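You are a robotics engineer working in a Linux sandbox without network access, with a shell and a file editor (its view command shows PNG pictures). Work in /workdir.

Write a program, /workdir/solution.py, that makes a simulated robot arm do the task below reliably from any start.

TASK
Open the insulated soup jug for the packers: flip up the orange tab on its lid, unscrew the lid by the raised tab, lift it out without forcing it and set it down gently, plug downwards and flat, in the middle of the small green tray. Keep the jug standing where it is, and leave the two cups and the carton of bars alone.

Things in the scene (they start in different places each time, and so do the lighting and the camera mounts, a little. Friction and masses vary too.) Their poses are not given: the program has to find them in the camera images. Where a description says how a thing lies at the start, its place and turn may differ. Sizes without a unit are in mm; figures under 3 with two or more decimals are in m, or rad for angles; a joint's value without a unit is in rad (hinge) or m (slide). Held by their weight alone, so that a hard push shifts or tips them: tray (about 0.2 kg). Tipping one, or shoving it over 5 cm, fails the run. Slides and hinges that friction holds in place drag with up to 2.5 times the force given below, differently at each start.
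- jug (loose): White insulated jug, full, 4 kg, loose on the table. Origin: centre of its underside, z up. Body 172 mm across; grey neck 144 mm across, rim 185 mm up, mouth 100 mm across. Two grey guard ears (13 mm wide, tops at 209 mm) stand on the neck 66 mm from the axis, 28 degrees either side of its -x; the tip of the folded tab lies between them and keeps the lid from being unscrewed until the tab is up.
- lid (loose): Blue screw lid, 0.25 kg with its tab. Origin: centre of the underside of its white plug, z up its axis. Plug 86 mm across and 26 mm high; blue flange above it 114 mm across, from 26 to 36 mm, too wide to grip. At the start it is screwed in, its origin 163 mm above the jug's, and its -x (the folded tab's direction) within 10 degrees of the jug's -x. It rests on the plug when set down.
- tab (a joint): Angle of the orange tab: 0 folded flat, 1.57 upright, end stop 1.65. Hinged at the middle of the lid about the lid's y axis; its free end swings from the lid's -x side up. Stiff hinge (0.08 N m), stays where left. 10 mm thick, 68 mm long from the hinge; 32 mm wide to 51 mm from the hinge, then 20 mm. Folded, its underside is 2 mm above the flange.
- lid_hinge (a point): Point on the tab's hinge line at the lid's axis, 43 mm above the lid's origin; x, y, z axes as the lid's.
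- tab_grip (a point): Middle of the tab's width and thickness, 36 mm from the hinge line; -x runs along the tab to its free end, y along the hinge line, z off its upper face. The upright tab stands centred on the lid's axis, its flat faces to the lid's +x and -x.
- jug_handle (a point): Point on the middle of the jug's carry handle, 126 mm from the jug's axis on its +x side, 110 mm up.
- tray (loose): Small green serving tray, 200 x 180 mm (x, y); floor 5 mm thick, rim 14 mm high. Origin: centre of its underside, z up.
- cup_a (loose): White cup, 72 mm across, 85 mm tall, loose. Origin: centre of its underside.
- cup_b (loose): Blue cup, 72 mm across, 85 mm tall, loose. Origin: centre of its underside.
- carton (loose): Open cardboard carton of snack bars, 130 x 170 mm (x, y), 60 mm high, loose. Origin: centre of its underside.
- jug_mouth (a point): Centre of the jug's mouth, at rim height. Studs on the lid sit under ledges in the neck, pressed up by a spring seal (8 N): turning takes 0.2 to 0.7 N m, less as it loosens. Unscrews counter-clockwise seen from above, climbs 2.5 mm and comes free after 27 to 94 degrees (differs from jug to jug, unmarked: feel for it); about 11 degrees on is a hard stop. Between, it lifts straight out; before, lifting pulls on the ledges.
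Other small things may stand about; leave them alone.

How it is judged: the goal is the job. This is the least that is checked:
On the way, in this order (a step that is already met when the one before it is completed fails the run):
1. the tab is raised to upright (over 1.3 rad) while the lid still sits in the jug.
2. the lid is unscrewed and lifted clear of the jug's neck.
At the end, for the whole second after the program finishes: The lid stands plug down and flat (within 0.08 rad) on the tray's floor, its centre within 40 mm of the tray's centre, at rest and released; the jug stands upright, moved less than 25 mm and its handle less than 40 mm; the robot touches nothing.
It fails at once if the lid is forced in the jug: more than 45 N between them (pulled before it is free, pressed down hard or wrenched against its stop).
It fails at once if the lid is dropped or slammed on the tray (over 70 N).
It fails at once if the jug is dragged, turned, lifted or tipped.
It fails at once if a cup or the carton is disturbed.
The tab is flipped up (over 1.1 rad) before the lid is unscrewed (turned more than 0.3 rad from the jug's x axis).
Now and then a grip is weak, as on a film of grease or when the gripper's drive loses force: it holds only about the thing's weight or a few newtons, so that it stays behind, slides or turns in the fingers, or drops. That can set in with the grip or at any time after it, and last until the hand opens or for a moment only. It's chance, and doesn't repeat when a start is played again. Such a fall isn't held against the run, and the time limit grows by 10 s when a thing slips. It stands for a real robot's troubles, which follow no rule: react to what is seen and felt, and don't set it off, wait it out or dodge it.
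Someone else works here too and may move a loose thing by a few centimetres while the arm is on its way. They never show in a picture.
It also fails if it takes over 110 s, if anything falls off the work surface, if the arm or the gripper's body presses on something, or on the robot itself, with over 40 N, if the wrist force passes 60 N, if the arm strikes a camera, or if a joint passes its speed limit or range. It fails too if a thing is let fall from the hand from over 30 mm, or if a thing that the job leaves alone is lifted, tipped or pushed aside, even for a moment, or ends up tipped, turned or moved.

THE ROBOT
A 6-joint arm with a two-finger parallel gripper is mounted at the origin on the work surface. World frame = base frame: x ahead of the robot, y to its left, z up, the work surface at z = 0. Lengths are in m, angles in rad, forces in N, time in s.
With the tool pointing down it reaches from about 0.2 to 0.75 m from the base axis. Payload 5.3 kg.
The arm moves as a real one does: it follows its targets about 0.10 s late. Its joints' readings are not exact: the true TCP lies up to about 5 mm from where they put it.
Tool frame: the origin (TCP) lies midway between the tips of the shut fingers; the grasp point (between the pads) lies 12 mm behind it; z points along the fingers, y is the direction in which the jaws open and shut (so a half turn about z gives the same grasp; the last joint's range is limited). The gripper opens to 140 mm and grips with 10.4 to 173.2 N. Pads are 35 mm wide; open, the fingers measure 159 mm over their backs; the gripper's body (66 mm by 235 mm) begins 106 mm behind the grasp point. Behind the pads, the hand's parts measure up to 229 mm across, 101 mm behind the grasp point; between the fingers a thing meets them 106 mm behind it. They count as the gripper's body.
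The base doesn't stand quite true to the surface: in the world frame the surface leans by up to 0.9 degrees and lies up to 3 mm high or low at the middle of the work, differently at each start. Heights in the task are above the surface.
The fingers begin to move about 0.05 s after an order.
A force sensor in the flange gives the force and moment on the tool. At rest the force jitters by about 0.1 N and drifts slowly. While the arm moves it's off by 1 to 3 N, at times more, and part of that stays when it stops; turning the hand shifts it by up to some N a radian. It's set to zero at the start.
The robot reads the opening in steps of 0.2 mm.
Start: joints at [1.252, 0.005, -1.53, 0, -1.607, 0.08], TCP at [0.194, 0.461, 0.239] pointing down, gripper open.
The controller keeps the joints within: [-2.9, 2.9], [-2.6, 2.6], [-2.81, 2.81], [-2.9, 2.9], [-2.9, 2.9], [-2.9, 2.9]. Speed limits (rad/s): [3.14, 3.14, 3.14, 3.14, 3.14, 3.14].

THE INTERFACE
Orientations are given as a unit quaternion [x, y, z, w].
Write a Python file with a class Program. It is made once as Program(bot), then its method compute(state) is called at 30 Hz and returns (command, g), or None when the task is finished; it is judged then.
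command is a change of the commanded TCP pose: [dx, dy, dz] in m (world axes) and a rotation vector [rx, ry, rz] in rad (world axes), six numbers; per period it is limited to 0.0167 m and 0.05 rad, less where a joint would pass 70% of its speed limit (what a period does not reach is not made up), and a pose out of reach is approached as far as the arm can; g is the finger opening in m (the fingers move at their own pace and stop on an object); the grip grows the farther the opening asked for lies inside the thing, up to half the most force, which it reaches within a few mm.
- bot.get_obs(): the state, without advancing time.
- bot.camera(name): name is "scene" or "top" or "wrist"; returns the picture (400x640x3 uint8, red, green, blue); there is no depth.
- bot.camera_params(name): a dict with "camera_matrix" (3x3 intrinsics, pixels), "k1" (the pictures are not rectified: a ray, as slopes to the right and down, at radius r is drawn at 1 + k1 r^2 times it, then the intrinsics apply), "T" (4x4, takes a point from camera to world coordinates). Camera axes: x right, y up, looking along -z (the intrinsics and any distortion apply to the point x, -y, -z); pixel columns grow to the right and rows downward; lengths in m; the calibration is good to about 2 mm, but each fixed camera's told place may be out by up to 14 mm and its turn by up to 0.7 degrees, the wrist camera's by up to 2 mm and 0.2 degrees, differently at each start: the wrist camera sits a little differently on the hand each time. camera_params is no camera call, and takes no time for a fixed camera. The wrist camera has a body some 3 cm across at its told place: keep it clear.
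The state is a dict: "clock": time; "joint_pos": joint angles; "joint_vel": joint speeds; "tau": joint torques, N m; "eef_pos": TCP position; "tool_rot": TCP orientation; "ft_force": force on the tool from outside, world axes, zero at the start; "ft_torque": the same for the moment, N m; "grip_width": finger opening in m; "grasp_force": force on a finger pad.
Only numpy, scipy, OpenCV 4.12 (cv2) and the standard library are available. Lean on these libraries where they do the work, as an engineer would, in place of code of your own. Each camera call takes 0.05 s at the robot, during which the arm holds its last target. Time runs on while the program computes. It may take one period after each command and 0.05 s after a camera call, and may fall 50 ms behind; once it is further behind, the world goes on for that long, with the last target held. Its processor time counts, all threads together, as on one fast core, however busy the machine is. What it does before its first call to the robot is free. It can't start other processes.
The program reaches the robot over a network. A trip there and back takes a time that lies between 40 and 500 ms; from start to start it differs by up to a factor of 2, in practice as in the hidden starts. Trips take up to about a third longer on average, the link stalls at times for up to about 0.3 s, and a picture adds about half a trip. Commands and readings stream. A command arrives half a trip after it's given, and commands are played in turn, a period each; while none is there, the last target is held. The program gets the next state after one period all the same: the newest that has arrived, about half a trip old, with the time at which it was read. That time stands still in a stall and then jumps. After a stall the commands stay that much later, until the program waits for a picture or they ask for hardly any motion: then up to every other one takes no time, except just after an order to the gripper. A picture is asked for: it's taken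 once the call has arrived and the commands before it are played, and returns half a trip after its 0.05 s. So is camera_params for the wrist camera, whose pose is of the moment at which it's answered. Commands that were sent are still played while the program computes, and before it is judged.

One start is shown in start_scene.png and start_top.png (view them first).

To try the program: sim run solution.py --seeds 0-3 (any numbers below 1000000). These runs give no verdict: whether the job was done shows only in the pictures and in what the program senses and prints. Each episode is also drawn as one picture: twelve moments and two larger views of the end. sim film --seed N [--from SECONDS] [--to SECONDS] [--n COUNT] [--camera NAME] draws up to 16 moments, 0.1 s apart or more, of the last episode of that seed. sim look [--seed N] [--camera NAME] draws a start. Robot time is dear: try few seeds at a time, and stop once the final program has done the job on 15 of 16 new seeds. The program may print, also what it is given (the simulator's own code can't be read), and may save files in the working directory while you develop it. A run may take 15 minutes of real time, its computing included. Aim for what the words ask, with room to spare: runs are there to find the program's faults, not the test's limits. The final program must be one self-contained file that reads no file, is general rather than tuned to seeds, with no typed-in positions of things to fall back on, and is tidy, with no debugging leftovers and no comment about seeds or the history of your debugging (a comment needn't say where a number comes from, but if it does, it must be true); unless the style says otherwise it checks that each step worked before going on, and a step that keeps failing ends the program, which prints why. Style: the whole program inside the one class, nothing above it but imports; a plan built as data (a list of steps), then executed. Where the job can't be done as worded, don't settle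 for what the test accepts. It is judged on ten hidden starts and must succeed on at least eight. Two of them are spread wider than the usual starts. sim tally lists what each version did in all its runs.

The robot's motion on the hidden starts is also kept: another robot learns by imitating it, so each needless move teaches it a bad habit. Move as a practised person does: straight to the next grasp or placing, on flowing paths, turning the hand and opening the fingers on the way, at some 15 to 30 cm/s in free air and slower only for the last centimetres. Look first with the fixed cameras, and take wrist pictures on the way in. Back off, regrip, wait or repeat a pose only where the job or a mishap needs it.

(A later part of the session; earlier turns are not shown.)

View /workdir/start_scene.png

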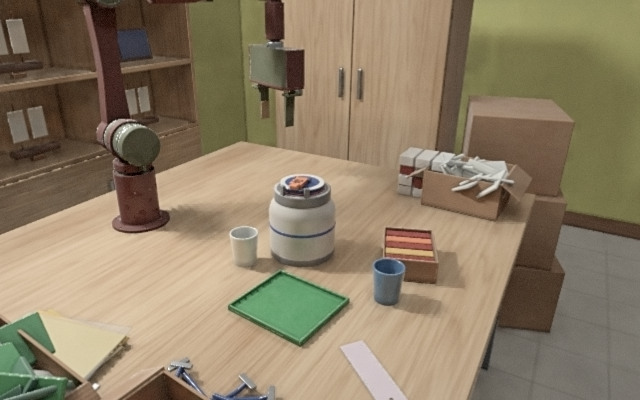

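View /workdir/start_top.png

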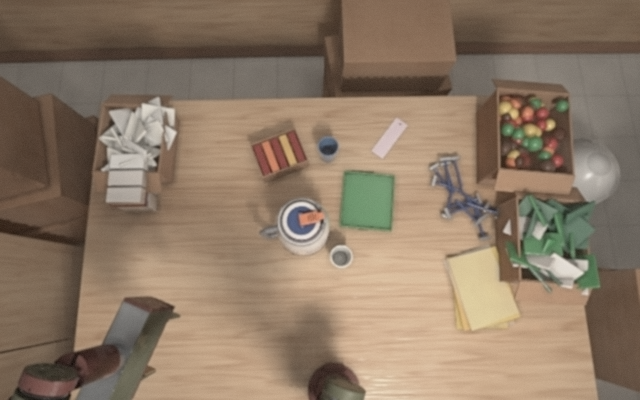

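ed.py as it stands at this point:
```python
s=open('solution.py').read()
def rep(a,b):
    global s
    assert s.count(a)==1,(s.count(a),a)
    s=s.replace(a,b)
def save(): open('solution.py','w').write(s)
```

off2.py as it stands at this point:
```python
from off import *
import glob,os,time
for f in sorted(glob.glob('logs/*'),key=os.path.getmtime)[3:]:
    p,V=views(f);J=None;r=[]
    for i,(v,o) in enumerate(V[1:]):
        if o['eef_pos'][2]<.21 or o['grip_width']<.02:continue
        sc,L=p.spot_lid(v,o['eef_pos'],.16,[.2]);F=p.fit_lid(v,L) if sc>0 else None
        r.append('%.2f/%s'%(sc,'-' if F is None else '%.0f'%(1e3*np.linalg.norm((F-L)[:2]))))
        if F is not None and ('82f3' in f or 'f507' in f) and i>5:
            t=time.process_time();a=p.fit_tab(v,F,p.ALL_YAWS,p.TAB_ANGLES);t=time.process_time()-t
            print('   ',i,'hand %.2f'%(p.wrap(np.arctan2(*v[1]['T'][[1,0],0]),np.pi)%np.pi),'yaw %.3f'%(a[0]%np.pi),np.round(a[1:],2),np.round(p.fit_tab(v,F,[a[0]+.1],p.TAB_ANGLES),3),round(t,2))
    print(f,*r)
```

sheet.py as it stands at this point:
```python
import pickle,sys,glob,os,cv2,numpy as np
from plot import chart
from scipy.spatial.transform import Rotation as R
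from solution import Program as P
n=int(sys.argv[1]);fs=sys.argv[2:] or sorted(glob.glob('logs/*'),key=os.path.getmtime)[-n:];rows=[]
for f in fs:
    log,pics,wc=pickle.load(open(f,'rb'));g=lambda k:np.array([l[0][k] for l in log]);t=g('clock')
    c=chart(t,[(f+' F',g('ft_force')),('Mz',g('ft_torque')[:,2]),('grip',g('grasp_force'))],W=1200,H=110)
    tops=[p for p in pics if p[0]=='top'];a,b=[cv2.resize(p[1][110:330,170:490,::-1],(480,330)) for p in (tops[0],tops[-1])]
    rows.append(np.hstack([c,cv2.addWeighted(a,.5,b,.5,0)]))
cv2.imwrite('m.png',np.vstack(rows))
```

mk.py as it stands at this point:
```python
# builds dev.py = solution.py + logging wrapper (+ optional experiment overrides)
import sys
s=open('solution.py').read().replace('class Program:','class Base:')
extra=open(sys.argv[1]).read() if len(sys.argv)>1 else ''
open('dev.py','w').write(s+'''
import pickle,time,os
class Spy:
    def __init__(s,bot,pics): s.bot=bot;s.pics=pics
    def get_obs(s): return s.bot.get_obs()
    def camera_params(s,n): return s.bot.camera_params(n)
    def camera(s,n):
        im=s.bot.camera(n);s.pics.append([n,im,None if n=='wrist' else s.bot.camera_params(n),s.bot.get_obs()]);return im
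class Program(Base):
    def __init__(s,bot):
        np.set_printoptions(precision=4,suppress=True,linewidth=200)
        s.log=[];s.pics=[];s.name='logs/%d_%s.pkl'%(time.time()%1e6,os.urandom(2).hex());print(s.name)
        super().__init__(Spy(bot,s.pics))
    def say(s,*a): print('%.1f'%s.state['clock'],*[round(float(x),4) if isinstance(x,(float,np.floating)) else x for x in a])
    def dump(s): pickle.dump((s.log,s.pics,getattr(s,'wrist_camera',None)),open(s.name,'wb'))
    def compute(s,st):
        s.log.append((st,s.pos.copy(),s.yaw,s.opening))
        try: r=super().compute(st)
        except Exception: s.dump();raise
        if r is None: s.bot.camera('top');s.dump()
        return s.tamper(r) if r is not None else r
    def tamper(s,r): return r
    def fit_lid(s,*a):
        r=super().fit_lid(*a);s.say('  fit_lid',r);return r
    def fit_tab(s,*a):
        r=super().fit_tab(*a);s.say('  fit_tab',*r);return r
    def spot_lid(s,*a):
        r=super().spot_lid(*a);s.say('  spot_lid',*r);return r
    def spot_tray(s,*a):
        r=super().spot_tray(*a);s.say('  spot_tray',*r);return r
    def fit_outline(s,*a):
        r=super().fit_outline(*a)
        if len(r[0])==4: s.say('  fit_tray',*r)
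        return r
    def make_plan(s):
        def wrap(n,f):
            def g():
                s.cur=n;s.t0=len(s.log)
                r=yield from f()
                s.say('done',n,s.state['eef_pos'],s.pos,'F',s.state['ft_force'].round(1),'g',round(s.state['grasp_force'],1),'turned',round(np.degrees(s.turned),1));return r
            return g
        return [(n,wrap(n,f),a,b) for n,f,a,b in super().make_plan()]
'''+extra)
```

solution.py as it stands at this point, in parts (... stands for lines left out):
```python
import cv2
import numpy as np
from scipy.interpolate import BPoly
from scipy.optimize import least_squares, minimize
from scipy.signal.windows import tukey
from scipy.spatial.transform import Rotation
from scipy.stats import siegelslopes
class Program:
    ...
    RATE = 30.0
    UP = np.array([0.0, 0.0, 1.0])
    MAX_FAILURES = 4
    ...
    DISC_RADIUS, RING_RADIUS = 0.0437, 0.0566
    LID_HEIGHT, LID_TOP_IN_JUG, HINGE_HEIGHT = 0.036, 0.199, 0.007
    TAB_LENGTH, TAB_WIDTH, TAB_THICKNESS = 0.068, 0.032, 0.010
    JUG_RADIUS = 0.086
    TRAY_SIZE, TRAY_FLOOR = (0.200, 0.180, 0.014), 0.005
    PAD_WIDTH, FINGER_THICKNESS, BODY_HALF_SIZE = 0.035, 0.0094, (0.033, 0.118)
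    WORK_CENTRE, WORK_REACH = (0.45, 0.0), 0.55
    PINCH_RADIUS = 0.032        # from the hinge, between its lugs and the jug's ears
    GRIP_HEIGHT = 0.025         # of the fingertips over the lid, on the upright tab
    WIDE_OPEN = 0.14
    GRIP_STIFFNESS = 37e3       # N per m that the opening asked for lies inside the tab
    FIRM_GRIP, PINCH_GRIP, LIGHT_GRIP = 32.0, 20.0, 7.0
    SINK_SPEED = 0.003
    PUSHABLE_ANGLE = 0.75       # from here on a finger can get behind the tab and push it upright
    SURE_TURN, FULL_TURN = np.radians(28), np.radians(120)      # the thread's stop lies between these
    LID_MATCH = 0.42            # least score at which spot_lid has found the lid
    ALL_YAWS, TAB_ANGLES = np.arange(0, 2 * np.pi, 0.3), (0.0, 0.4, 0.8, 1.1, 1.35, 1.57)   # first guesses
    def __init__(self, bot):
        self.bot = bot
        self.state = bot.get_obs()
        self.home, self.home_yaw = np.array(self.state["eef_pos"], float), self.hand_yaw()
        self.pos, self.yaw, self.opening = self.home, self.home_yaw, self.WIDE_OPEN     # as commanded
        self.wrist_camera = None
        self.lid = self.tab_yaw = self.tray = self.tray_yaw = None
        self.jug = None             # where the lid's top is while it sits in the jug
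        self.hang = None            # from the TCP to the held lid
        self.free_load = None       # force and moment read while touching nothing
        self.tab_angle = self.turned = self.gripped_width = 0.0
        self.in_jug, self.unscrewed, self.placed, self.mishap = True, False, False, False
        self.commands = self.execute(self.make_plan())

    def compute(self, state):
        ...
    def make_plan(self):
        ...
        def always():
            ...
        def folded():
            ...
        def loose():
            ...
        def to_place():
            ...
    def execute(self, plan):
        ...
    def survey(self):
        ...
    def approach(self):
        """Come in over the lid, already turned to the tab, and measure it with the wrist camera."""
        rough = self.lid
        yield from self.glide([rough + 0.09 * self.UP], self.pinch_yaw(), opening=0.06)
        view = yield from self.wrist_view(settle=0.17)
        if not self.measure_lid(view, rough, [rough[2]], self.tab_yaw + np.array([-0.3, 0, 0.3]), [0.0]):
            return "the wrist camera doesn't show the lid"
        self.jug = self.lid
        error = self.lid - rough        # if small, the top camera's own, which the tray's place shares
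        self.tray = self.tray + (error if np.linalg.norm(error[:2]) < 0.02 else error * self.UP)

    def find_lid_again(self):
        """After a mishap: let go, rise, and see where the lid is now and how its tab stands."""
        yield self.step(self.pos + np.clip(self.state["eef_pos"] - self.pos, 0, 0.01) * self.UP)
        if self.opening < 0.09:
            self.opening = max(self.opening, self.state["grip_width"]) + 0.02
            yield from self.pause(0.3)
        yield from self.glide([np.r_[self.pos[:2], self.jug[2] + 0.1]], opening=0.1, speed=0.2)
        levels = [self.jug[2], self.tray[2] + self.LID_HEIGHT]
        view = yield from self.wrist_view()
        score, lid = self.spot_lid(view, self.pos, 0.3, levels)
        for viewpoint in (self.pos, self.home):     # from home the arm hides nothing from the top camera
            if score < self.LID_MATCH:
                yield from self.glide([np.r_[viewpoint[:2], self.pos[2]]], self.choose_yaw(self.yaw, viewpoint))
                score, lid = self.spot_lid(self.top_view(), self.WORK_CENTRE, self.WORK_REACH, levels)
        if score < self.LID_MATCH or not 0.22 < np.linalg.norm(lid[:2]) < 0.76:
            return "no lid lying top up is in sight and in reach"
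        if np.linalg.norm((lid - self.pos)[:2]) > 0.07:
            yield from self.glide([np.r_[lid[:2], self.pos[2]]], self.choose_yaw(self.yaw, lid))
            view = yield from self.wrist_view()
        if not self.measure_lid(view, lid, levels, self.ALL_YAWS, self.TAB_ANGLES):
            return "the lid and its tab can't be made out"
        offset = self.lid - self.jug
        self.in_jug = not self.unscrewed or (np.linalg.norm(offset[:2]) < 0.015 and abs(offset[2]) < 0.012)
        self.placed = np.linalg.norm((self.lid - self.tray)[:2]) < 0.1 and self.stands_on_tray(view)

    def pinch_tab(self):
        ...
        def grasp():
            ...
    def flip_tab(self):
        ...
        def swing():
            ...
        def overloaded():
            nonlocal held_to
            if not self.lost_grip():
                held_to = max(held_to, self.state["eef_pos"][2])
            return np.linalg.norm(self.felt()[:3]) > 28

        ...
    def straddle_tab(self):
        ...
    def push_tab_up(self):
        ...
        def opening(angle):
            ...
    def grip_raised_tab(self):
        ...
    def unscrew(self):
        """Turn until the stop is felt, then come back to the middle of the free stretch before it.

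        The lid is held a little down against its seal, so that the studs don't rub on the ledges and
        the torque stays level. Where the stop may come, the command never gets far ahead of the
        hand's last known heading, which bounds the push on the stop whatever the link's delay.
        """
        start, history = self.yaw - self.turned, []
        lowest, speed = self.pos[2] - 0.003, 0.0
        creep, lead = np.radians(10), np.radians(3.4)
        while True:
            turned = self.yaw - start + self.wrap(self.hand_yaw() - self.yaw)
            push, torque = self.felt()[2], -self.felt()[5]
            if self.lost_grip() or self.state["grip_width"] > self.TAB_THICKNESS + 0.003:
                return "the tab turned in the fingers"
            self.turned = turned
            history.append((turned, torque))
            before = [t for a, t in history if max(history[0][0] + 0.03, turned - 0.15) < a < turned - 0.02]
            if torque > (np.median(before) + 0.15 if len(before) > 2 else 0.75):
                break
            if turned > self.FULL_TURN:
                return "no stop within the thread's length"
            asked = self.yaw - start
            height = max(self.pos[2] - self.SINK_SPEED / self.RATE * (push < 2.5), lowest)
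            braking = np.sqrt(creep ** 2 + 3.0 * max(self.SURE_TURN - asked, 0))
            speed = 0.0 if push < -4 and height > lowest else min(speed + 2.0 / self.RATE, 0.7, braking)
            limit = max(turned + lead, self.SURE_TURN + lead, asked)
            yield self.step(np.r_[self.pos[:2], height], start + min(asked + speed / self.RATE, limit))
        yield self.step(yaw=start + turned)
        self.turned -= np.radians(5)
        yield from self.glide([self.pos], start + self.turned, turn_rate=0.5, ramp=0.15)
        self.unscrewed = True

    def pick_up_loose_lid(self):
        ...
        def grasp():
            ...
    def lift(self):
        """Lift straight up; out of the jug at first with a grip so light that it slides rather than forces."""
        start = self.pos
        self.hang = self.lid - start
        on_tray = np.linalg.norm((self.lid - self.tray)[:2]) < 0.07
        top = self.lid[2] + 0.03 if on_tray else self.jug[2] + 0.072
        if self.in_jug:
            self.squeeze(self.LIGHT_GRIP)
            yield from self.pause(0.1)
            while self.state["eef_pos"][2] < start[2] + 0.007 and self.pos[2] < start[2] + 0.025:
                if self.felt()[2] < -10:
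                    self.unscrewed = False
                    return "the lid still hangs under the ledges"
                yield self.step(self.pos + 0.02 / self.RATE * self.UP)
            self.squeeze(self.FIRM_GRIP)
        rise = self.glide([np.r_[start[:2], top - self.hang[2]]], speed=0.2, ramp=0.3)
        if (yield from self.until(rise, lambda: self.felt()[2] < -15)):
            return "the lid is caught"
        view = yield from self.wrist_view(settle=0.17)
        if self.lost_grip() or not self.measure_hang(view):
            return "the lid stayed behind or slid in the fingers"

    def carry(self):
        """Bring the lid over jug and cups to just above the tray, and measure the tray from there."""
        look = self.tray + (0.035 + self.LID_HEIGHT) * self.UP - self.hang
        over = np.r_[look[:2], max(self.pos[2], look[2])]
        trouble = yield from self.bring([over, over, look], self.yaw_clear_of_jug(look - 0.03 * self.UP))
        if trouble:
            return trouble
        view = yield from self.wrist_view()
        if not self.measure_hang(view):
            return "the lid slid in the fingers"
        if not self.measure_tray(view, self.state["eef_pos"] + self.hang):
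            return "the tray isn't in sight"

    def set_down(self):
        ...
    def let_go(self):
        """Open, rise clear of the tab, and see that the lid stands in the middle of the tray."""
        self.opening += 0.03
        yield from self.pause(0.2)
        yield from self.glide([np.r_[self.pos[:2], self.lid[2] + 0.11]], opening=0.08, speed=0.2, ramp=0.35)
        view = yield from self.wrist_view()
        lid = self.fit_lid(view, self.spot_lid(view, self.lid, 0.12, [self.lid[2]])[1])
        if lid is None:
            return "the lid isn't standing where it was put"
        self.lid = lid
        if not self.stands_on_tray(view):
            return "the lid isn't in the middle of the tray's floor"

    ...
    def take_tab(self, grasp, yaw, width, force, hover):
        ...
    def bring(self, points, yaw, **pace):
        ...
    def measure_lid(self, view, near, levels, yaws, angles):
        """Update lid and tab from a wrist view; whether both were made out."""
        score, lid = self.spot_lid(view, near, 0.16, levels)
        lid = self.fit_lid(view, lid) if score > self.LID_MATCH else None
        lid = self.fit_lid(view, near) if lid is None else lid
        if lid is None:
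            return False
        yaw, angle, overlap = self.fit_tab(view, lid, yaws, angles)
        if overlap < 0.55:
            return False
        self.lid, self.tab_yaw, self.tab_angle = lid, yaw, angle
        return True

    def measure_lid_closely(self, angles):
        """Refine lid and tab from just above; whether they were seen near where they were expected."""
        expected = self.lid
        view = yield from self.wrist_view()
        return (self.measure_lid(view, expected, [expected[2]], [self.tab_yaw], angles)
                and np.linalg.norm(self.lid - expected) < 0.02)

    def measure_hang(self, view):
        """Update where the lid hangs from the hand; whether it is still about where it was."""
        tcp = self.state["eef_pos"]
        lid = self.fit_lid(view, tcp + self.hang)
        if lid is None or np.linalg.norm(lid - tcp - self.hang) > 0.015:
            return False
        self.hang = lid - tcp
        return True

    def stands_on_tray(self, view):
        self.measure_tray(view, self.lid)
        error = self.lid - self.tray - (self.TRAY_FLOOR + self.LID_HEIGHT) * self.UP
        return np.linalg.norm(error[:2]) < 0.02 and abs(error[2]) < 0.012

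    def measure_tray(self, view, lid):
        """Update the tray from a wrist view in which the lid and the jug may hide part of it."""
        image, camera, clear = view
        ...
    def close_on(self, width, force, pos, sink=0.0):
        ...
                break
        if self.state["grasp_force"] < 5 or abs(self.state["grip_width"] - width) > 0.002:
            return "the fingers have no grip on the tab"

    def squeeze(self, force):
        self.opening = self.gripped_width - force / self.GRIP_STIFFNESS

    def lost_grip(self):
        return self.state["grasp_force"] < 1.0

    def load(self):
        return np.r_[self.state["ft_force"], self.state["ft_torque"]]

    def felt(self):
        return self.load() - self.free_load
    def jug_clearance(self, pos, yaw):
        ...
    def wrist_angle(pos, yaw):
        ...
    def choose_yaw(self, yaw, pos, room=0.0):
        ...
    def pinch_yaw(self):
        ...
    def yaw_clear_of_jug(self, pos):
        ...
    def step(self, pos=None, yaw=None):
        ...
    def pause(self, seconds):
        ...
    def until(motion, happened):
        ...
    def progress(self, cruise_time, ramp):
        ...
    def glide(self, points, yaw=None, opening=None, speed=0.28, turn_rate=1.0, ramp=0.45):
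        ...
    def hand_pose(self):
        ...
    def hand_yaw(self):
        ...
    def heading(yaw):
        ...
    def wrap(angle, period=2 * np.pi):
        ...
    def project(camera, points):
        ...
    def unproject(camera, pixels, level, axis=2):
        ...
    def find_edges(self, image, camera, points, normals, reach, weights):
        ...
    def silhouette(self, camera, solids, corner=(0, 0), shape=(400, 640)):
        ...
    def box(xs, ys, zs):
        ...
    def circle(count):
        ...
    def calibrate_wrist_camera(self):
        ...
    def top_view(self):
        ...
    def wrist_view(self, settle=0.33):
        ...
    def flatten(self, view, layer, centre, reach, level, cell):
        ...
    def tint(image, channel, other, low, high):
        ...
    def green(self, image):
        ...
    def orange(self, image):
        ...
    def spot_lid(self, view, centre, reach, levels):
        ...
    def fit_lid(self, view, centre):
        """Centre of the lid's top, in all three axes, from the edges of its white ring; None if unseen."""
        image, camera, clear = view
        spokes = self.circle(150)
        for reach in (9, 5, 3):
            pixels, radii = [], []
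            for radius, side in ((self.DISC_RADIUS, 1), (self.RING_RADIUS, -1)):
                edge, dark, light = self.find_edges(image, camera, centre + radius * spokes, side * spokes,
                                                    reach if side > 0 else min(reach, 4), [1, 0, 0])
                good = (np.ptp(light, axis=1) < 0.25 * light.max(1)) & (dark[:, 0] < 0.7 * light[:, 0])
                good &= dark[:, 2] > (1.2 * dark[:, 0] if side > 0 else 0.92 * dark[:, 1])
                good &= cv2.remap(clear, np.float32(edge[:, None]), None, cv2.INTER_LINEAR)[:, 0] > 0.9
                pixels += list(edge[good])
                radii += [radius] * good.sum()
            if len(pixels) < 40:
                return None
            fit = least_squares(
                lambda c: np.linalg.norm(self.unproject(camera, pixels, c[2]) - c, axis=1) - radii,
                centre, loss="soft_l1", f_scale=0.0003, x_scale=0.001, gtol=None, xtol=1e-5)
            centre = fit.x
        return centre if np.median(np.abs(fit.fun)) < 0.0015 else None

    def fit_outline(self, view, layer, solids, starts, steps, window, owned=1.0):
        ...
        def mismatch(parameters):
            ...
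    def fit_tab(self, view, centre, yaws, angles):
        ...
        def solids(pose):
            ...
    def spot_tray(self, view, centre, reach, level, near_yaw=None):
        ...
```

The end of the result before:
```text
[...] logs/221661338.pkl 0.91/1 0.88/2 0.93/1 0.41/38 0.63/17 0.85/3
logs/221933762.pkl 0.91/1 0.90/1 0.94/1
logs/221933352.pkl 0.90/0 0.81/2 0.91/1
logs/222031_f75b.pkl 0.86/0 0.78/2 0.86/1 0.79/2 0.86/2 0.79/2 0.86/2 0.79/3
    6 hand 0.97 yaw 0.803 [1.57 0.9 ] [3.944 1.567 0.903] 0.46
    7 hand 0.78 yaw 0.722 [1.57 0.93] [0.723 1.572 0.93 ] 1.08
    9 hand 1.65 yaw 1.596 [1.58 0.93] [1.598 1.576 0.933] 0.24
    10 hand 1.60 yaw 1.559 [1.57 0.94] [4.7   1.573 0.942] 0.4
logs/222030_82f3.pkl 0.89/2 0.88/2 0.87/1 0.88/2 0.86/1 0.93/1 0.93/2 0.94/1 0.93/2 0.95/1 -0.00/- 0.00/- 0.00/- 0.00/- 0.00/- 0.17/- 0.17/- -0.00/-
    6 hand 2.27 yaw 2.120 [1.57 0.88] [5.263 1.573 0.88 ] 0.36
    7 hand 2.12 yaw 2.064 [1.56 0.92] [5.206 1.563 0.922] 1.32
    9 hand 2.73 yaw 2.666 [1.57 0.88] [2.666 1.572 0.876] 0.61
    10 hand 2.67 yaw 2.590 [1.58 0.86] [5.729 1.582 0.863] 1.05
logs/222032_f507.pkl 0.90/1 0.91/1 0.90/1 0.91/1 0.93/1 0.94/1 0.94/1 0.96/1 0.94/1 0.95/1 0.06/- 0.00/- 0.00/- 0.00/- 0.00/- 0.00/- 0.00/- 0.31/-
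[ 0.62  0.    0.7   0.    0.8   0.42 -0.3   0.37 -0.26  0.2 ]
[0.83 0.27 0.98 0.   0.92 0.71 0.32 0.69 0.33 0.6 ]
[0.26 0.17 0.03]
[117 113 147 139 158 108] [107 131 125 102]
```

```bash
cd /workdir; python3 - <<'E'
from ed import *
import ed
rep("        self.jug = self.lid\n","        self.jug, self.closed_yaw = self.lid, self.tab_yaw\n")
rep("        self.hang = None ","        self.closed_yaw = None      # the tab's direction before any turning\n        self.drag = None            # torque that turning the lid takes\n        self.hang = None ")
rep("        offset = self.lid - self.jug\n","        self.turned = self.wrap(self.tab_yaw - self.closed_yaw - 1.0, np.pi) + 1.0\n        offset = self.lid - self.jug\n")
rep('''            self.turned = turned
            history''','''            history''')
rep('''            if torque > (np.median(before) + 0.15 if len(before) > 2 else 0.75):
                break
''','''            level = np.median(before) if len(before) > 2 else self.drag
            self.drag = level if self.drag is None else self.drag
            if torque > (1.0 if level is None else level + 0.15):
                break
''')
rep("        self.turned -= np.radians(5)\n","        self.turned = turned - np.radians(5)\n")
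rep("if self.lost_grip() or self.state[\"grip_width\"] > self.TAB_THICKNESS + 0.003:","if not self.touching() or self.state[\"grip_width\"] > self.TAB_THICKNESS + 0.003:")
rep("            if not self.lost_grip():\n                held_to","            if self.touching():\n                held_to")
rep('''    def lost_grip(self):
        return self.state["grasp_force"] < 1.0
''','''    def touching(self):
        return self.state["grasp_force"] > 1.0

    def lost_grip(self):
        """Whether firmly closed fingers have nothing between them any more."""
        return not self.touching() and self.state["grip_width"] < self.gripped_width - 0.0005
''')
rep("if self.felt()[2] < -10:","if self.felt()[2] < -7.5:")
a=ed.s.index("        if (yield from self.until(rise,");b=ed.s.index("    def carry(")
rep(ed.s[a:b],'''        caught = yield from self.until(rise, lambda: self.felt()[2] < -15)
        if not caught:
            view = yield from self.wrist_view(settle=0.17)
            if self.lost_grip():
                return "the lid stayed behind"
            if self.measure_hang(view) < 0.012:
                return None
        self.squeeze(self.LIGHT_GRIP)
        yield from self.glide([start], speed=0.08)
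        return "the lid " + ("caught on something" if caught else "slid in the fingers") + " and was put back"

''')
rep('''        if not self.measure_hang(view):
            return "the lid slid in the fingers"
        if not self.measure_tray(view, self.state["eef_pos"] + self.hang):
            return "the tray isn't in sight"
''','''        if self.lost_grip():
            return "the lid fell from the fingers"
        self.measure_hang(view)
        self.measure_tray(view, self.state["eef_pos"] + self.hang)
''')
a=ed.s.index("    def measure_hang(");b=ed.s.index("    def stands_on_tray(")
rep(ed.s[a:b],'''    def measure_hang(self, view):
        """Update where the lid hangs from the hand; how far it has slid, infinite if it isn't seen."""
        tcp = self.state["eef_pos"]
        for drop in (0.0, 0.015, 0.03, 0.045):
            guess = tcp + self.hang - drop * self.UP
            lid = self.fit_lid(view, guess)
            if lid is not None and np.linalg.norm(lid - guess) < 0.015:
                slid, self.hang = np.linalg.norm(lid - tcp - self.hang), lid - tcp
                return slid
        return np.inf

''')
rep('''        self.measure_tray(view, self.lid)
        error = self.lid - self.tray - (self.TRAY_FLOOR + self.LID_HEIGHT) * self.UP
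        return np''','''        seen = self.measure_tray(view, self.lid)
        error = self.lid - self.tray - (self.TRAY_FLOOR + self.LID_HEIGHT) * self.UP
        return seen and np''')
rep("np.median(np.abs(fit.fun)) < 0.0015","np.median(np.abs(fit.fun)) < 0.0008")
rep('''        lid = self.fit_lid(view, self.spot_lid(view, self.lid, 0.12, [self.lid[2]])[1])
        if lid is None:
            return "the lid isn't standing where it was put"
        self.lid = lid
''','''        if not self.measure_lid(view, self.lid, [self.lid[2]], self.ALL_YAWS, self.TAB_ANGLES):
            return "the lid isn't standing where it was put"
''') if 0 else None
rep('''        lid = self.fit_lid(view, self.spot_lid(view, self.lid, 0.12, [self.lid[2]])[1])
''','''        lid = self.locate_lid(view, self.lid, [self.lid[2]])
''')
rep('''        score, lid = self.spot_lid(view, near, 0.16, levels)
        lid = self.fit_lid(view, lid) if score > self.LID_MATCH else None
        lid = self.fit_lid(view, near) if lid is None else lid
''','''        lid = self.locate_lid(view, near, levels)
''')
rep('''    def fit_outline(''','''    def locate_lid(self, view, near, levels):
        """Centre of the lid's top from its best match around a place, else from the place itself; or None."""
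        score, guess = self.spot_lid(view, near, 0.16, levels)
        lid = self.fit_lid(view, guess) if score > self.LID_MATCH else None
        return self.fit_lid(view, near) if lid is None else lid

    def fit_outline(''')
save()
E
python3 off2.py | grep pkl
(cat mish.py; echo "    M=[('flip the tab',11,.004),('unscrew',75,.008),('lift',30,-.00003),('carry',57,.002)]") > x4.py; python3 mk.py x4.py;  sim run dev.py --seeds 9-11 | grep -v -e spot_ -e 'done survey' -e drawn -e printed; python3 sheet.py 3
```

View /workdir/m.png

```text
logs/220882671.pkl 0.90/2 0.84/1 0.92/2
logs/221004880.pkl 0.88/1 0.80/2 0.91/1
logs/221005112.pkl 0.90/2 0.84/1 0.92/1
logs/221004874.pkl 0.89/1 0.82/1 0.90/2
logs/221004827.pkl 0.90/0 0.90/1 0.92/1
logs/221589549.pkl 0.90/0 0.81/2 0.89/1
logs/221590521.pkl 0.91/1 0.82/2 0.90/1
logs/221589473.pkl 0.89/2 0.82/2 0.93/1 0.92/2 0.91/1
logs/221589886.pkl 0.90/0 0.83/1 0.93/1 0.93/2 0.93/1 0.91/2 0.93/1 0.91/2
logs/221652336.pkl 0.89/1 0.81/2 0.93/1
logs/221661338.pkl 0.91/1 0.88/2 0.93/1 0.41/38 0.63/17 0.85/3
logs/221933762.pkl 0.91/1 0.90/1 0.94/1
logs/221933352.pkl 0.90/0 0.81/2 0.91/1
logs/222031_f75b.pkl 0.86/0 0.78/2 0.86/1 0.79/2 0.86/2 0.79/2 0.86/2 0.79/3
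logs/222030_82f3.pkl 0.89/2 0.88/2 0.87/1 0.88/2 0.86/1 0.93/1 0.93/2 0.94/1 0.93/2 0.95/1 -0.00/- 0.00/- 0.00/- 0.00/- 0.00/- 0.17/- 0.17/- -0.00/-
logs/222032_f507.pkl 0.90/1 0.91/1 0.90/1 0.91/1 0.93/1 0.94/1 0.94/1 0.96/1 0.94/1 0.95/1 0.06/- 0.00/- 0.00/- 0.00/- 0.00/- 0.00/- 0.00/- 0.31/-
seed 9: ran (49.9 s, 2.0 s of it while the program computed)
  peaks (forces smoothed over 0.04 s; joint_speed as a share of its limit): {'wrist_N': 14.36, 'joint_speed': 0.43}; upsets: ['tray was moved 22 mm at 43.6 s']
    logs/222393_9bcd.pkl
    0.3   fit_tab 1.5656 0.0 0.8827
    4.1   fit_lid [ 0.5427 -0.1024  0.1998]
    4.1   fit_tab 1.6242 0.0 0.9671
    4.1 done approach the jug [ 0.5558 -0.0923  0.2898] [ 0.5558 -0.0931  0.289 ] F [ 0.3  1.3 -1. ] g 0.0 turned 0.0
    5.4   fit_lid [ 0.5425 -0.1023  0.1996]
    5.4   fit_tab 1.6207 0.0 0.9701
    6.9 done pinch the tab [ 0.5412 -0.0699  0.2026] [ 0.5409 -0.0703  0.2021] F [ 1.8  0.9 -0.4] g 15.2 turned 0.0
    7.3 TAMPER flip the tab [ 0.5411 -0.0737  0.2172]
    8.4 done flip the tab [ 0.5428 -0.1058  0.241 ] [ 0.5427 -0.106   0.2405] F [-0.6  1.2 -1. ] g 0.0 turned 0.0
    8.4 s, flip the tab: the tab slipped from the fingers
    9.8   fit_lid [ 0.5422 -0.1021  0.1999]
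    9.8   fit_tab 1.6054 0.2991 0.9653
    9.8 done find the lid again [ 0.5428 -0.1058  0.3002] [ 0.5427 -0.106   0.2998] F [ 0.3  0.9 -1. ] g 0.0 turned -1.1
    11.6   fit_lid [ 0.5424 -0.102   0.2001]
    11.6   fit_tab 1.604 0.2991 0.9686
    13.2 done pinch the tab [ 0.5415 -0.0715  0.212 ] [ 0.5414 -0.0715  0.2117] F [-0.7  0.8 -0.1] g 16.4 turned -1.1
    14.6 done flip the tab [ 0.5433 -0.1044  0.2416] [ 0.5425 -0.1052  0.2386] F [-0.2  1.5  0.3] g 0.5 turned -1.1
    16.6   fit_lid [ 0.5436 -0.1038  0.1994]
    16.6   fit_tab 1.6044 1.0806 0.9389
    16.6 done straddle the tab [ 0.5423 -0.1017  0.23  ] [ 0.5424 -0.102   0.2301] F [-2.3 -2.8 -1. ] g 0.0 turned -1.1
    18.0 done grip the raised tab [ 0.5441 -0.1036  0.2265] [ 0.5436 -0.1038  0.2242] F [-2.  -2.   4.4] g 27.4 turned -1.1
    20.5 TAMPER unscrew [ 0.5436 -0.1038  0.2242]
    20.7 done unscrew [ 0.5438 -0.1042  0.2256] [ 0.5436 -0.1038  0.2242] F [-1.8 -1.2 -0.9] g 0.0 turned -1.1
    20.7 s, unscrew: the tab turned in the fingers
    22.6   fit_lid [ 0.5433 -0.1041  0.2002]
    22.6   fit_tab 2.3529 1.5777 0.8572
    22.6 done find the lid again [ 0.5436 -0.1038  0.3   ] [ 0.5436 -0.1038  0.2998] F [-0.5 -0.8 -1.2] g 0.0 turned 41.8
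    24.2   fit_lid [ 0.5434 -0.1041  0.2   ]
    24.2   fit_tab 2.2963 1.5667 0.9018
    24.2 done straddle the tab [ 0.5436 -0.1038  0.2309] [ 0.5433 -0.1041  0.2302] F [-0.8 -1.5 -0.6] g 0.0 turned 41.8
    25.6 done grip the raised tab [ 0.5437 -0.1039  0.2258] [ 0.5434 -0.1041  0.2243] F [-1.  -0.1  2.7] g 31.1 turned 41.8
    32.1 done unscrew [ 0.5435 -0.1038  0.2249] [ 0.5434 -0.1041  0.2243] F [0.5 1.8 6. ] g 32.5 turned 91.1
    33.1 TAMPER lift [ 0.5434 -0.1041  0.2472]
    34.0   fit_lid [ 0.5437 -0.1035  0.2014]
    34.0   fit_lid [ 0.5437 -0.1035  0.2014]
    34.0   fit_lid [ 0.5437 -0.1035  0.2014]
    34.0   fit_lid [ 0.5437 -0.1035  0.2014]
    35.4 done lift [ 0.5434 -0.1038  0.2305] [ 0.5434 -0.1041  0.2243] F [0.9 1.4 1.2] g 1.2 turned 91.1
    35.4 s, lift: the lid slid in the fingers and was put back
    37.3   fit_lid [ 0.5431 -0.1035  0.2024]
    37.3   fit_tab 3.1893 1.5819 0.8964
    37.3 done find the lid again [ 0.5435 -0.1038  0.3001] [ 0.5434 -0.1041  0.2998] F [ 0.   1.6 -0.5] g 0.0 turned 89.7
    38.9   fit_lid [ 0.5432 -0.1036  0.203 ]
    38.9   fit_tab 3.1435 1.5753 0.9238
    38.9 done straddle the tab [ 0.5432 -0.1043  0.2332] [ 0.5431 -0.1035  0.2324] F [ 0.1  1.  -0.7] g 0.0 turned 89.7
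    40.3 done grip the raised tab [ 0.5434 -0.1037  0.228 ] [ 0.5432 -0.1036  0.2266] F [-0.2  0.7 -0.1] g 24.6 turned 89.7
    42.1   fit_lid [ 0.5431 -0.1034  0.2716]
    42.1 done lift [ 0.5433 -0.1036  0.2964] [ 0.5432 -0.1036  0.2954] F [-0.3  0.8 -3.3] g 32.5 turned 89.7
    44.0 TAMPER carry [0.4481 0.0894 0.0966]
    44.5   fit_lid [0.4432 0.0938 0.0442]
    44.5   fit_lid [0.4432 0.0938 0.0441]
    44.5   fit_tray [0.426  0.0819 0.0001 0.1025] 0.9897
    44.5 done carry [0.4483 0.0901 0.0976] [0.4481 0.0894 0.0966] F [ 0.1  0.8 -0.4] g 0.0 turned 89.7
    46.6 done set down [0.4311 0.0785 0.0859] [0.431  0.0781 0.0864] F [-1.1  1.   1. ] g 0.4 turned 89.7
    48.1   fit_lid [0.4287 0.0866 0.0422]
    48.1   fit_tray [ 0.426   0.0818 -0.0003  0.1032] 0.9892
    48.1 done let go [0.4309 0.0785 0.1513] [0.431  0.0781 0.1511] F [-0.1  1.3 -1.2] g 0.0 turned 89.7
    The lid stands on the tray.
seed 10: ran (63.13 s, 4.14 s of it while the program computed)
  peaks (forces smoothed over 0.04 s; joint_speed as a share of its limit): {'wrist_N': 15.68, 'joint_speed': 0.43}
    logs/222393_857a.pkl
    0.3   fit_tab 1.0031 0.0 0.8912
    3.6   fit_lid [0.6507 0.2036 0.2011]
    3.6   fit_tab 1.0821 0.0 0.9673
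    3.6 done approach the jug [0.6488 0.2119 0.2906] [0.6488 0.2115 0.289 ] F [0.5 0.5 0.2] g 0.0 turned 0.0
    5.3   fit_lid [0.6508 0.2038 0.2016]
    5.3   fit_tab 1.0864 0.0 0.9703
    6.9 done pinch the tab [0.666  0.2325 0.2047] [0.6657 0.2321 0.2041] F [0.2 1.3 1.6] g 12.1 turned 0.0
    7.2 TAMPER flip the tab [0.6641 0.2291 0.2192]
    8.4 done flip the tab [0.6489 0.2005 0.2438] [0.6491 0.2005 0.2426] F [-0.1  0.4  0.7] g 0.0 turned 0.0
    8.4 s, flip the tab: the tab slipped from the fingers
    9.8   fit_lid [0.65   0.204  0.2014]
    9.8   fit_tab 1.0698 0.273 0.9668
    9.8 done find the lid again [0.6492 0.2005 0.3015] [0.6491 0.2005 0.3011] F [-0.6  0.2 -0.6] g 0.0 turned -0.7
    11.7   fit_lid [0.6501 0.204  0.2018]
    11.7   fit_tab 1.0698 0.273 0.9696
    13.4 done pinch the tab [0.6653 0.231  0.2127] [0.6649 0.2311 0.2122] F [-0.1  1.2  1.6] g 17.0 turned -0.7
    14.9 done flip the tab [0.651  0.2051 0.2407] [0.6485 0.2012 0.2402] F [3.9 5.3 5.3] g 9.0 turned -0.7
    17.0   fit_lid [0.6499 0.2029 0.2022]
    17.0   fit_tab 1.058 1.1048 0.954
    17.0 done straddle the tab [0.6501 0.2028 0.2334] [0.6501 0.204  0.2318] F [2.1 1.  0.6] g 0.0 turned -0.7
    18.3 done grip the raised tab [0.6494 0.2038 0.2262] [0.6499 0.2029 0.226 ] F [ 1.9 -1.   5.5] g 25.4 turned -0.7
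    20.8 TAMPER unscrew [0.6499 0.2029 0.226 ]
    21.0 done unscrew [0.6498 0.204  0.2254] [0.6499 0.2029 0.226 ] F [0.3 0.7 1. ] g 0.0 turned -0.7
    21.0 s, unscrew: the tab turned in the fingers
    22.8   fit_lid [0.6508 0.2043 0.2016]
    22.8   fit_tab 1.7872 1.5776 0.8321
    22.8 done find the lid again [0.6501 0.2032 0.3014] [0.6499 0.2029 0.3011] F [0.7 1.3 0.1] g 0.0 turned 40.4
    24.8   fit_lid [0.651  0.2044 0.2027]
    24.8   fit_tab 1.6779 1.5656 0.8528
    24.8 done straddle the tab [0.6512 0.2036 0.2323] [0.6508 0.2043 0.2316] F [ 1.   1.2 -0. ] g 0.0 turned 40.4
    26.2 done grip the raised tab [0.6512 0.2045 0.2274] [0.651  0.2044 0.2259] F [0.7 1.  1.3] g 18.3 turned 40.4
    32.1 done unscrew [0.6516 0.2046 0.2269] [0.651  0.2044 0.2256] F [-0.6 -0.4  4.9] g 32.5 turned 78.3
    33.1 TAMPER lift [0.651  0.2044 0.2615]
    33.9   fit_lid [0.6508 0.2038 0.2026]
    33.9   fit_lid [0.6508 0.2038 0.2026]
    33.9   fit_lid [0.6508 0.2038 0.2026]
    33.9   fit_lid [0.6508 0.2038 0.2026]
    35.3 done lift [0.6514 0.2045 0.2312] [0.651  0.2044 0.2256] F [ 0.4 -0.6  7.5] g 3.8 turned 78.3
    35.3 s, lift: the lid slid in the fingers and was put back
    37.0   fit_lid [0.6508 0.204  0.204 ]
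    37.0   fit_tab 2.3926 1.5781 0.8006
    37.0 done find the lid again [0.6511 0.2045 0.3015] [0.651  0.2044 0.3011] F [0.2 0.3 0.6] g 0.0 turned 75.1
    38.8   fit_lid [0.651  0.2041 0.2049]
    38.8   fit_tab 2.3542 1.5732 0.8947
    38.8 done straddle the tab [0.6507 0.2048 0.2347] [0.6508 0.204  0.234 ] F [-0.5  0.1 -0.5] g 0.0 turned 75.1
    40.1 done grip the raised tab [0.651  0.2049 0.2297] [0.651  0.2041 0.2282] F [ 0.3 -0.1  0.3] g 27.7 turned 75.1
    41.9   fit_lid [0.6502 0.204  0.2719]
    41.9 done lift [0.6511 0.2044 0.297 ] [0.651  0.2041 0.2964] F [-0.2  0.1 -3.2] g 32.4 turned 75.1
    43.7 TAMPER carry [ 0.4973 -0.1711  0.1769]
    44.9   fit_lid None
    44.9   fit_lid None
    44.9   fit_lid None
    44.9   fit_lid None
    44.9   fit_tray [ 0.4921 -0.177   0.0015  0.1014] 0.8956
    44.9 done carry [ 0.4968 -0.1729  0.0992] [ 0.4967 -0.1725  0.0982] F [0.4 0.5 0.2] g 0.0 turned 75.1
    47.0 done set down [ 0.4932 -0.1763  0.0593] [ 0.493  -0.1766  0.0596] F [ 0.6  0.2 -0.2] g 0.0 turned 75.1
    48.8   fit_lid [ 0.4582 -0.1443  0.0435]
    48.8   fit_tray [ 0.4922 -0.1772  0.0013  0.0997] 0.9925
    48.8 done let go [ 0.4931 -0.1763  0.1528] [ 0.493  -0.1766  0.1525] F [-0.2  0.4 -0.5] g 0.0 turned 75.1
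    48.8 s, let go: the lid isn't in the middle of the tray's floor
    51.6   fit_lid [ 0.4569 -0.1446  0.0398]
    51.6   fit_tab 2.5976 1.5423 0.8295
    51.6   fit_tray [ 0.4913 -0.1777 -0.0014  0.0955] 0.9875
    51.6 done find the lid again [ 0.493  -0.1763  0.3013] [ 0.493  -0.1766  0.3011] F [-0.1  0.5  0.2] g 0.0 turned 86.8
    54.0   fit_lid [ 0.4586 -0.1441  0.0429]
    54.0   fit_tab 2.6378 1.5423 0.8414
    55.9 done pick up the loose lid [ 0.458  -0.1434  0.0683] [ 0.4578 -0.1437  0.0679] F [ 0.3 -0.4 -0.5] g 24.9 turned 86.8
    56.8   fit_lid [ 0.4575 -0.1429  0.0733]
    56.8 done lift [ 0.4576 -0.1433  0.0975] [ 0.4578 -0.1437  0.0979] F [-0.3  0.2 -3. ] g 32.5 turned 86.8
    58.0   fit_lid [ 0.4908 -0.1777  0.0702]
    58.0   fit_tray [ 0.4919 -0.1758  0.0018  0.1006] 0.9901
    58.0 done carry [ 0.4909 -0.1781  0.0944] [ 0.4915 -0.178   0.0937] F [-0.4  0.3 -2.4] g 32.5 turned 86.8
    59.6 done set down [ 0.4921 -0.1763  0.0677] [ 0.492  -0.1762  0.0677] F [-3.4  2.1 11.7] g 6.9 turned 86.8
    61.2   fit_lid [ 0.492  -0.1766  0.0425]
    61.2   fit_tray [ 0.4911 -0.1759  0.0017  0.0968] 0.9906
    61.2 done let go [ 0.4921 -0.1757  0.1529] [ 0.492  -0.1762  0.1528] F [ 0.2  0.2 -0.4] g 0.0 turned 86.8
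    The lid stands on the tray.
seed 11: ran (58.88 s, 2.98 s of it while the program computed)
  peaks (forces smoothed over 0.04 s; joint_speed as a share of its limit): {'wrist_N': 14.24, 'joint_speed': 0.46}
    logs/222393_d2ff.pkl
    0.4   fit_tab 2.2664 0.0 0.9161
    3.0   fit_lid [0.3909 0.2848 0.1942]
    3.0   fit_tab 2.247 0.0 0.9721
    3.0 done approach the jug [0.3738 0.2885 0.2901] [0.3738 0.2877 0.289 ] F [1.9 0.6 0.8] g 0.0 turned 0.0
    4.6   fit_lid [0.3908 0.2854 0.1946]
    4.6   fit_tab 2.2525 0.0 0.9783
    6.2 done pinch the tab [0.3707 0.3107 0.1976] [0.3706 0.3103 0.1971] F [2.4 0.2 0.5] g 16.0 turned 0.0
    6.6 TAMPER flip the tab [0.3728 0.3077 0.2122]
    7.7 done flip the tab [0.3933 0.2827 0.2366] [0.3931 0.2826 0.2355] F [1.7 0.3 0.2] g 0.0 turned 0.0
    7.7 s, flip the tab: the tab slipped from the fingers
    9.1   fit_lid [0.3909 0.2853 0.1949]
    9.1   fit_tab 2.2566 0.0 0.976
    9.1 done find the lid again [0.3933 0.2827 0.2946] [0.3931 0.2826 0.2942] F [ 1.7  0.5 -0. ] g 0.0 turned 0.5
    11.0   fit_lid [0.3906 0.2855 0.1947]
    11.0   fit_tab 2.2628 0.0 0.9759
    12.7 done pinch the tab [0.3707 0.3102 0.1984] [0.3702 0.3101 0.1972] F [3.  1.5 0.8] g 18.4 turned 0.5
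    14.2 done flip the tab [0.3929 0.2836 0.238 ] [0.393  0.2826 0.2356] F [-3.   3.6  5.5] g 10.2 turned 0.5
    16.2   fit_lid [0.392  0.2848 0.1942]
    16.2   fit_tab 2.25 1.2164 0.9292
    16.2 done straddle the tab [0.3911 0.285  0.2259] [0.3906 0.2855 0.2247] F [-0.4 -0.3  0.1] g 0.0 turned 0.5
    17.6 done grip the raised tab [0.3925 0.2847 0.2208] [0.392  0.2848 0.2188] F [ 0.1 -0.3  3.5] g 23.5 turned 0.5
    20.1 TAMPER unscrew [0.392  0.2848 0.2188]
    20.5 done unscrew [0.3926 0.2846 0.2199] [0.392  0.2848 0.2187] F [0.2 1.  0.5] g 0.0 turned 0.5
    20.5 s, unscrew: the tab turned in the fingers
    22.3   fit_lid [0.3925 0.2843 0.1968]
    22.3   fit_tab 2.9431 1.566 0.908
    22.3 done find the lid again [0.392  0.285  0.2944] [0.392  0.2848 0.2942] F [ 0.7  0.1 -0.3] g 0.0 turned 39.9
    23.9   fit_lid [0.3924 0.2844 0.1972]
    23.9   fit_tab 2.8803 1.5606 0.9374
    23.9 done straddle the tab [0.3927 0.2846 0.2275] [0.3925 0.2843 0.2268] F [ 0.1 -0.5  0.3] g 0.0 turned 39.9
    25.4 done grip the raised tab [0.3926 0.2845 0.2224] [0.3924 0.2844 0.2209] F [-2.  -0.4  2.4] g 27.2 turned 39.9
    27.8 done unscrew [0.3927 0.2846 0.2213] [0.3924 0.2844 0.2207] F [ 0.2 -0.3  4.4] g 32.5 turned 52.1
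    28.8 TAMPER lift [0.3924 0.2844 0.2433]
    29.8   fit_lid [0.3928 0.2842 0.1966]
    29.8   fit_lid [0.3928 0.2842 0.1966]
    29.8   fit_lid [0.3928 0.2842 0.1966]
    29.8   fit_lid [0.3928 0.2842 0.1966]
    31.2 done lift [0.3925 0.2849 0.2281] [0.3924 0.2844 0.2207] F [ 2.  -0.1  4.6] g 2.5 turned 52.1
    31.2 s, lift: the lid slid in the fingers and was put back
    33.0   fit_lid [0.3928 0.2842 0.1973]
    33.0   fit_tab 3.1058 1.5717 0.8986
    33.0 done find the lid again [0.3924 0.2848 0.2945] [0.3924 0.2844 0.2942] F [1.  0.2 0.5] g 0.0 turned 49.2
    34.7   fit_lid [0.3926 0.2845 0.1978]
    34.7   fit_tab 3.0535 1.5605 0.9177
    34.7 done straddle the tab [0.393  0.2845 0.228 ] [0.3928 0.2842 0.2273] F [ 0.2 -0.1  0. ] g 0.0 turned 49.2
    36.1 done grip the raised tab [0.393  0.2845 0.2229] [0.3926 0.2845 0.2214] F [ 1.  -0.6  1.4] g 18.1 turned 49.2
    38.0   fit_lid [0.3925 0.2846 0.2658]
    38.0 done lift [0.3926 0.2847 0.2909] [0.3926 0.2845 0.2898] F [ 0.1 -0.4 -2.5] g 32.5 turned 49.2
    39.9 TAMPER carry [ 0.4121 -0.1323  0.1798]
    41.1   fit_lid None
    41.1   fit_lid None
    41.1   fit_lid None
    41.1   fit_lid None
    41.1   fit_tray [ 0.4096 -0.1392 -0.0054  3.0573] 0.9398
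    41.1 done carry [ 0.4122 -0.1352  0.0924] [ 0.4122 -0.1347  0.0913] F [ 1.1 -0.4  1. ] g 0.0 turned 49.2
    43.4 done set down [ 0.4098 -0.1389  0.0528] [ 0.4097 -0.1391  0.0533] F [ 0.3 -0.8  1.2] g 0.0 turned 49.2
    45.1   fit_lid [ 0.4534 -0.1745  0.0392]
    45.1   fit_tray [ 0.4104 -0.1392 -0.0043  3.0638] 0.9928
    45.1 done let go [ 0.4095 -0.1388  0.1457] [ 0.4097 -0.1391  0.1456] F [ 1.  -0.6 -0.5] g 0.0 turned 49.2
    45.1 s, let go: the lid isn't in the middle of the tray's floor
    47.4   fit_lid [ 0.4533 -0.1756  0.0364]
    47.4   fit_tab 3.0535 1.5407 0.8049
    47.4   fit_tray [ 0.4105 -0.1398 -0.0068  3.0649] 0.9896
    47.4 done find the lid again [ 0.4097 -0.1388  0.2946] [ 0.4097 -0.1391  0.2942] F [ 0.2 -0.8  0.6] g 0.0 turned 46.2
    49.7   fit_lid [ 0.4526 -0.1743  0.0393]
    49.7   fit_tab 2.8519 1.5407 0.8702
    51.5 done pick up the loose lid [ 0.4518 -0.1738  0.0648] [ 0.4516 -0.174   0.0643] F [ 0.  -1.1  0.1] g 30.7 turned 46.2
    52.5   fit_lid [ 0.4517 -0.1728  0.0693]
    52.5 done lift [ 0.4514 -0.1737  0.0938] [ 0.4516 -0.174   0.0943] F [ 0.2 -0.2 -3. ] g 32.6 turned 46.2
    53.9   fit_lid [ 0.4107 -0.1394  0.0652]
    53.9   fit_tray [ 0.4111 -0.1391 -0.004   3.0635] 0.9855
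    53.9 done carry [ 0.4104 -0.1402  0.0897] [ 0.4103 -0.1406  0.0886] F [-0.4  0.3 -2.1] g 32.6 turned 46.2
    55.3 done set down [ 0.411  -0.1397  0.0643] [ 0.4108 -0.1399  0.0644] F [-2.7  0.9 11.1] g 6.9 turned 46.2
    56.9   fit_lid [ 0.4117 -0.1396  0.0393]
    56.9   fit_tray [ 0.4109 -0.1394 -0.0033  3.0622] 0.9899
    56.9 done let go [ 0.4108 -0.1396  0.1472] [ 0.4108 -0.1399  0.147 ] F [-0.1 -0.8  0.3] g 0.0 turned 46.2
    The lid stands on the tray.
3 run
```

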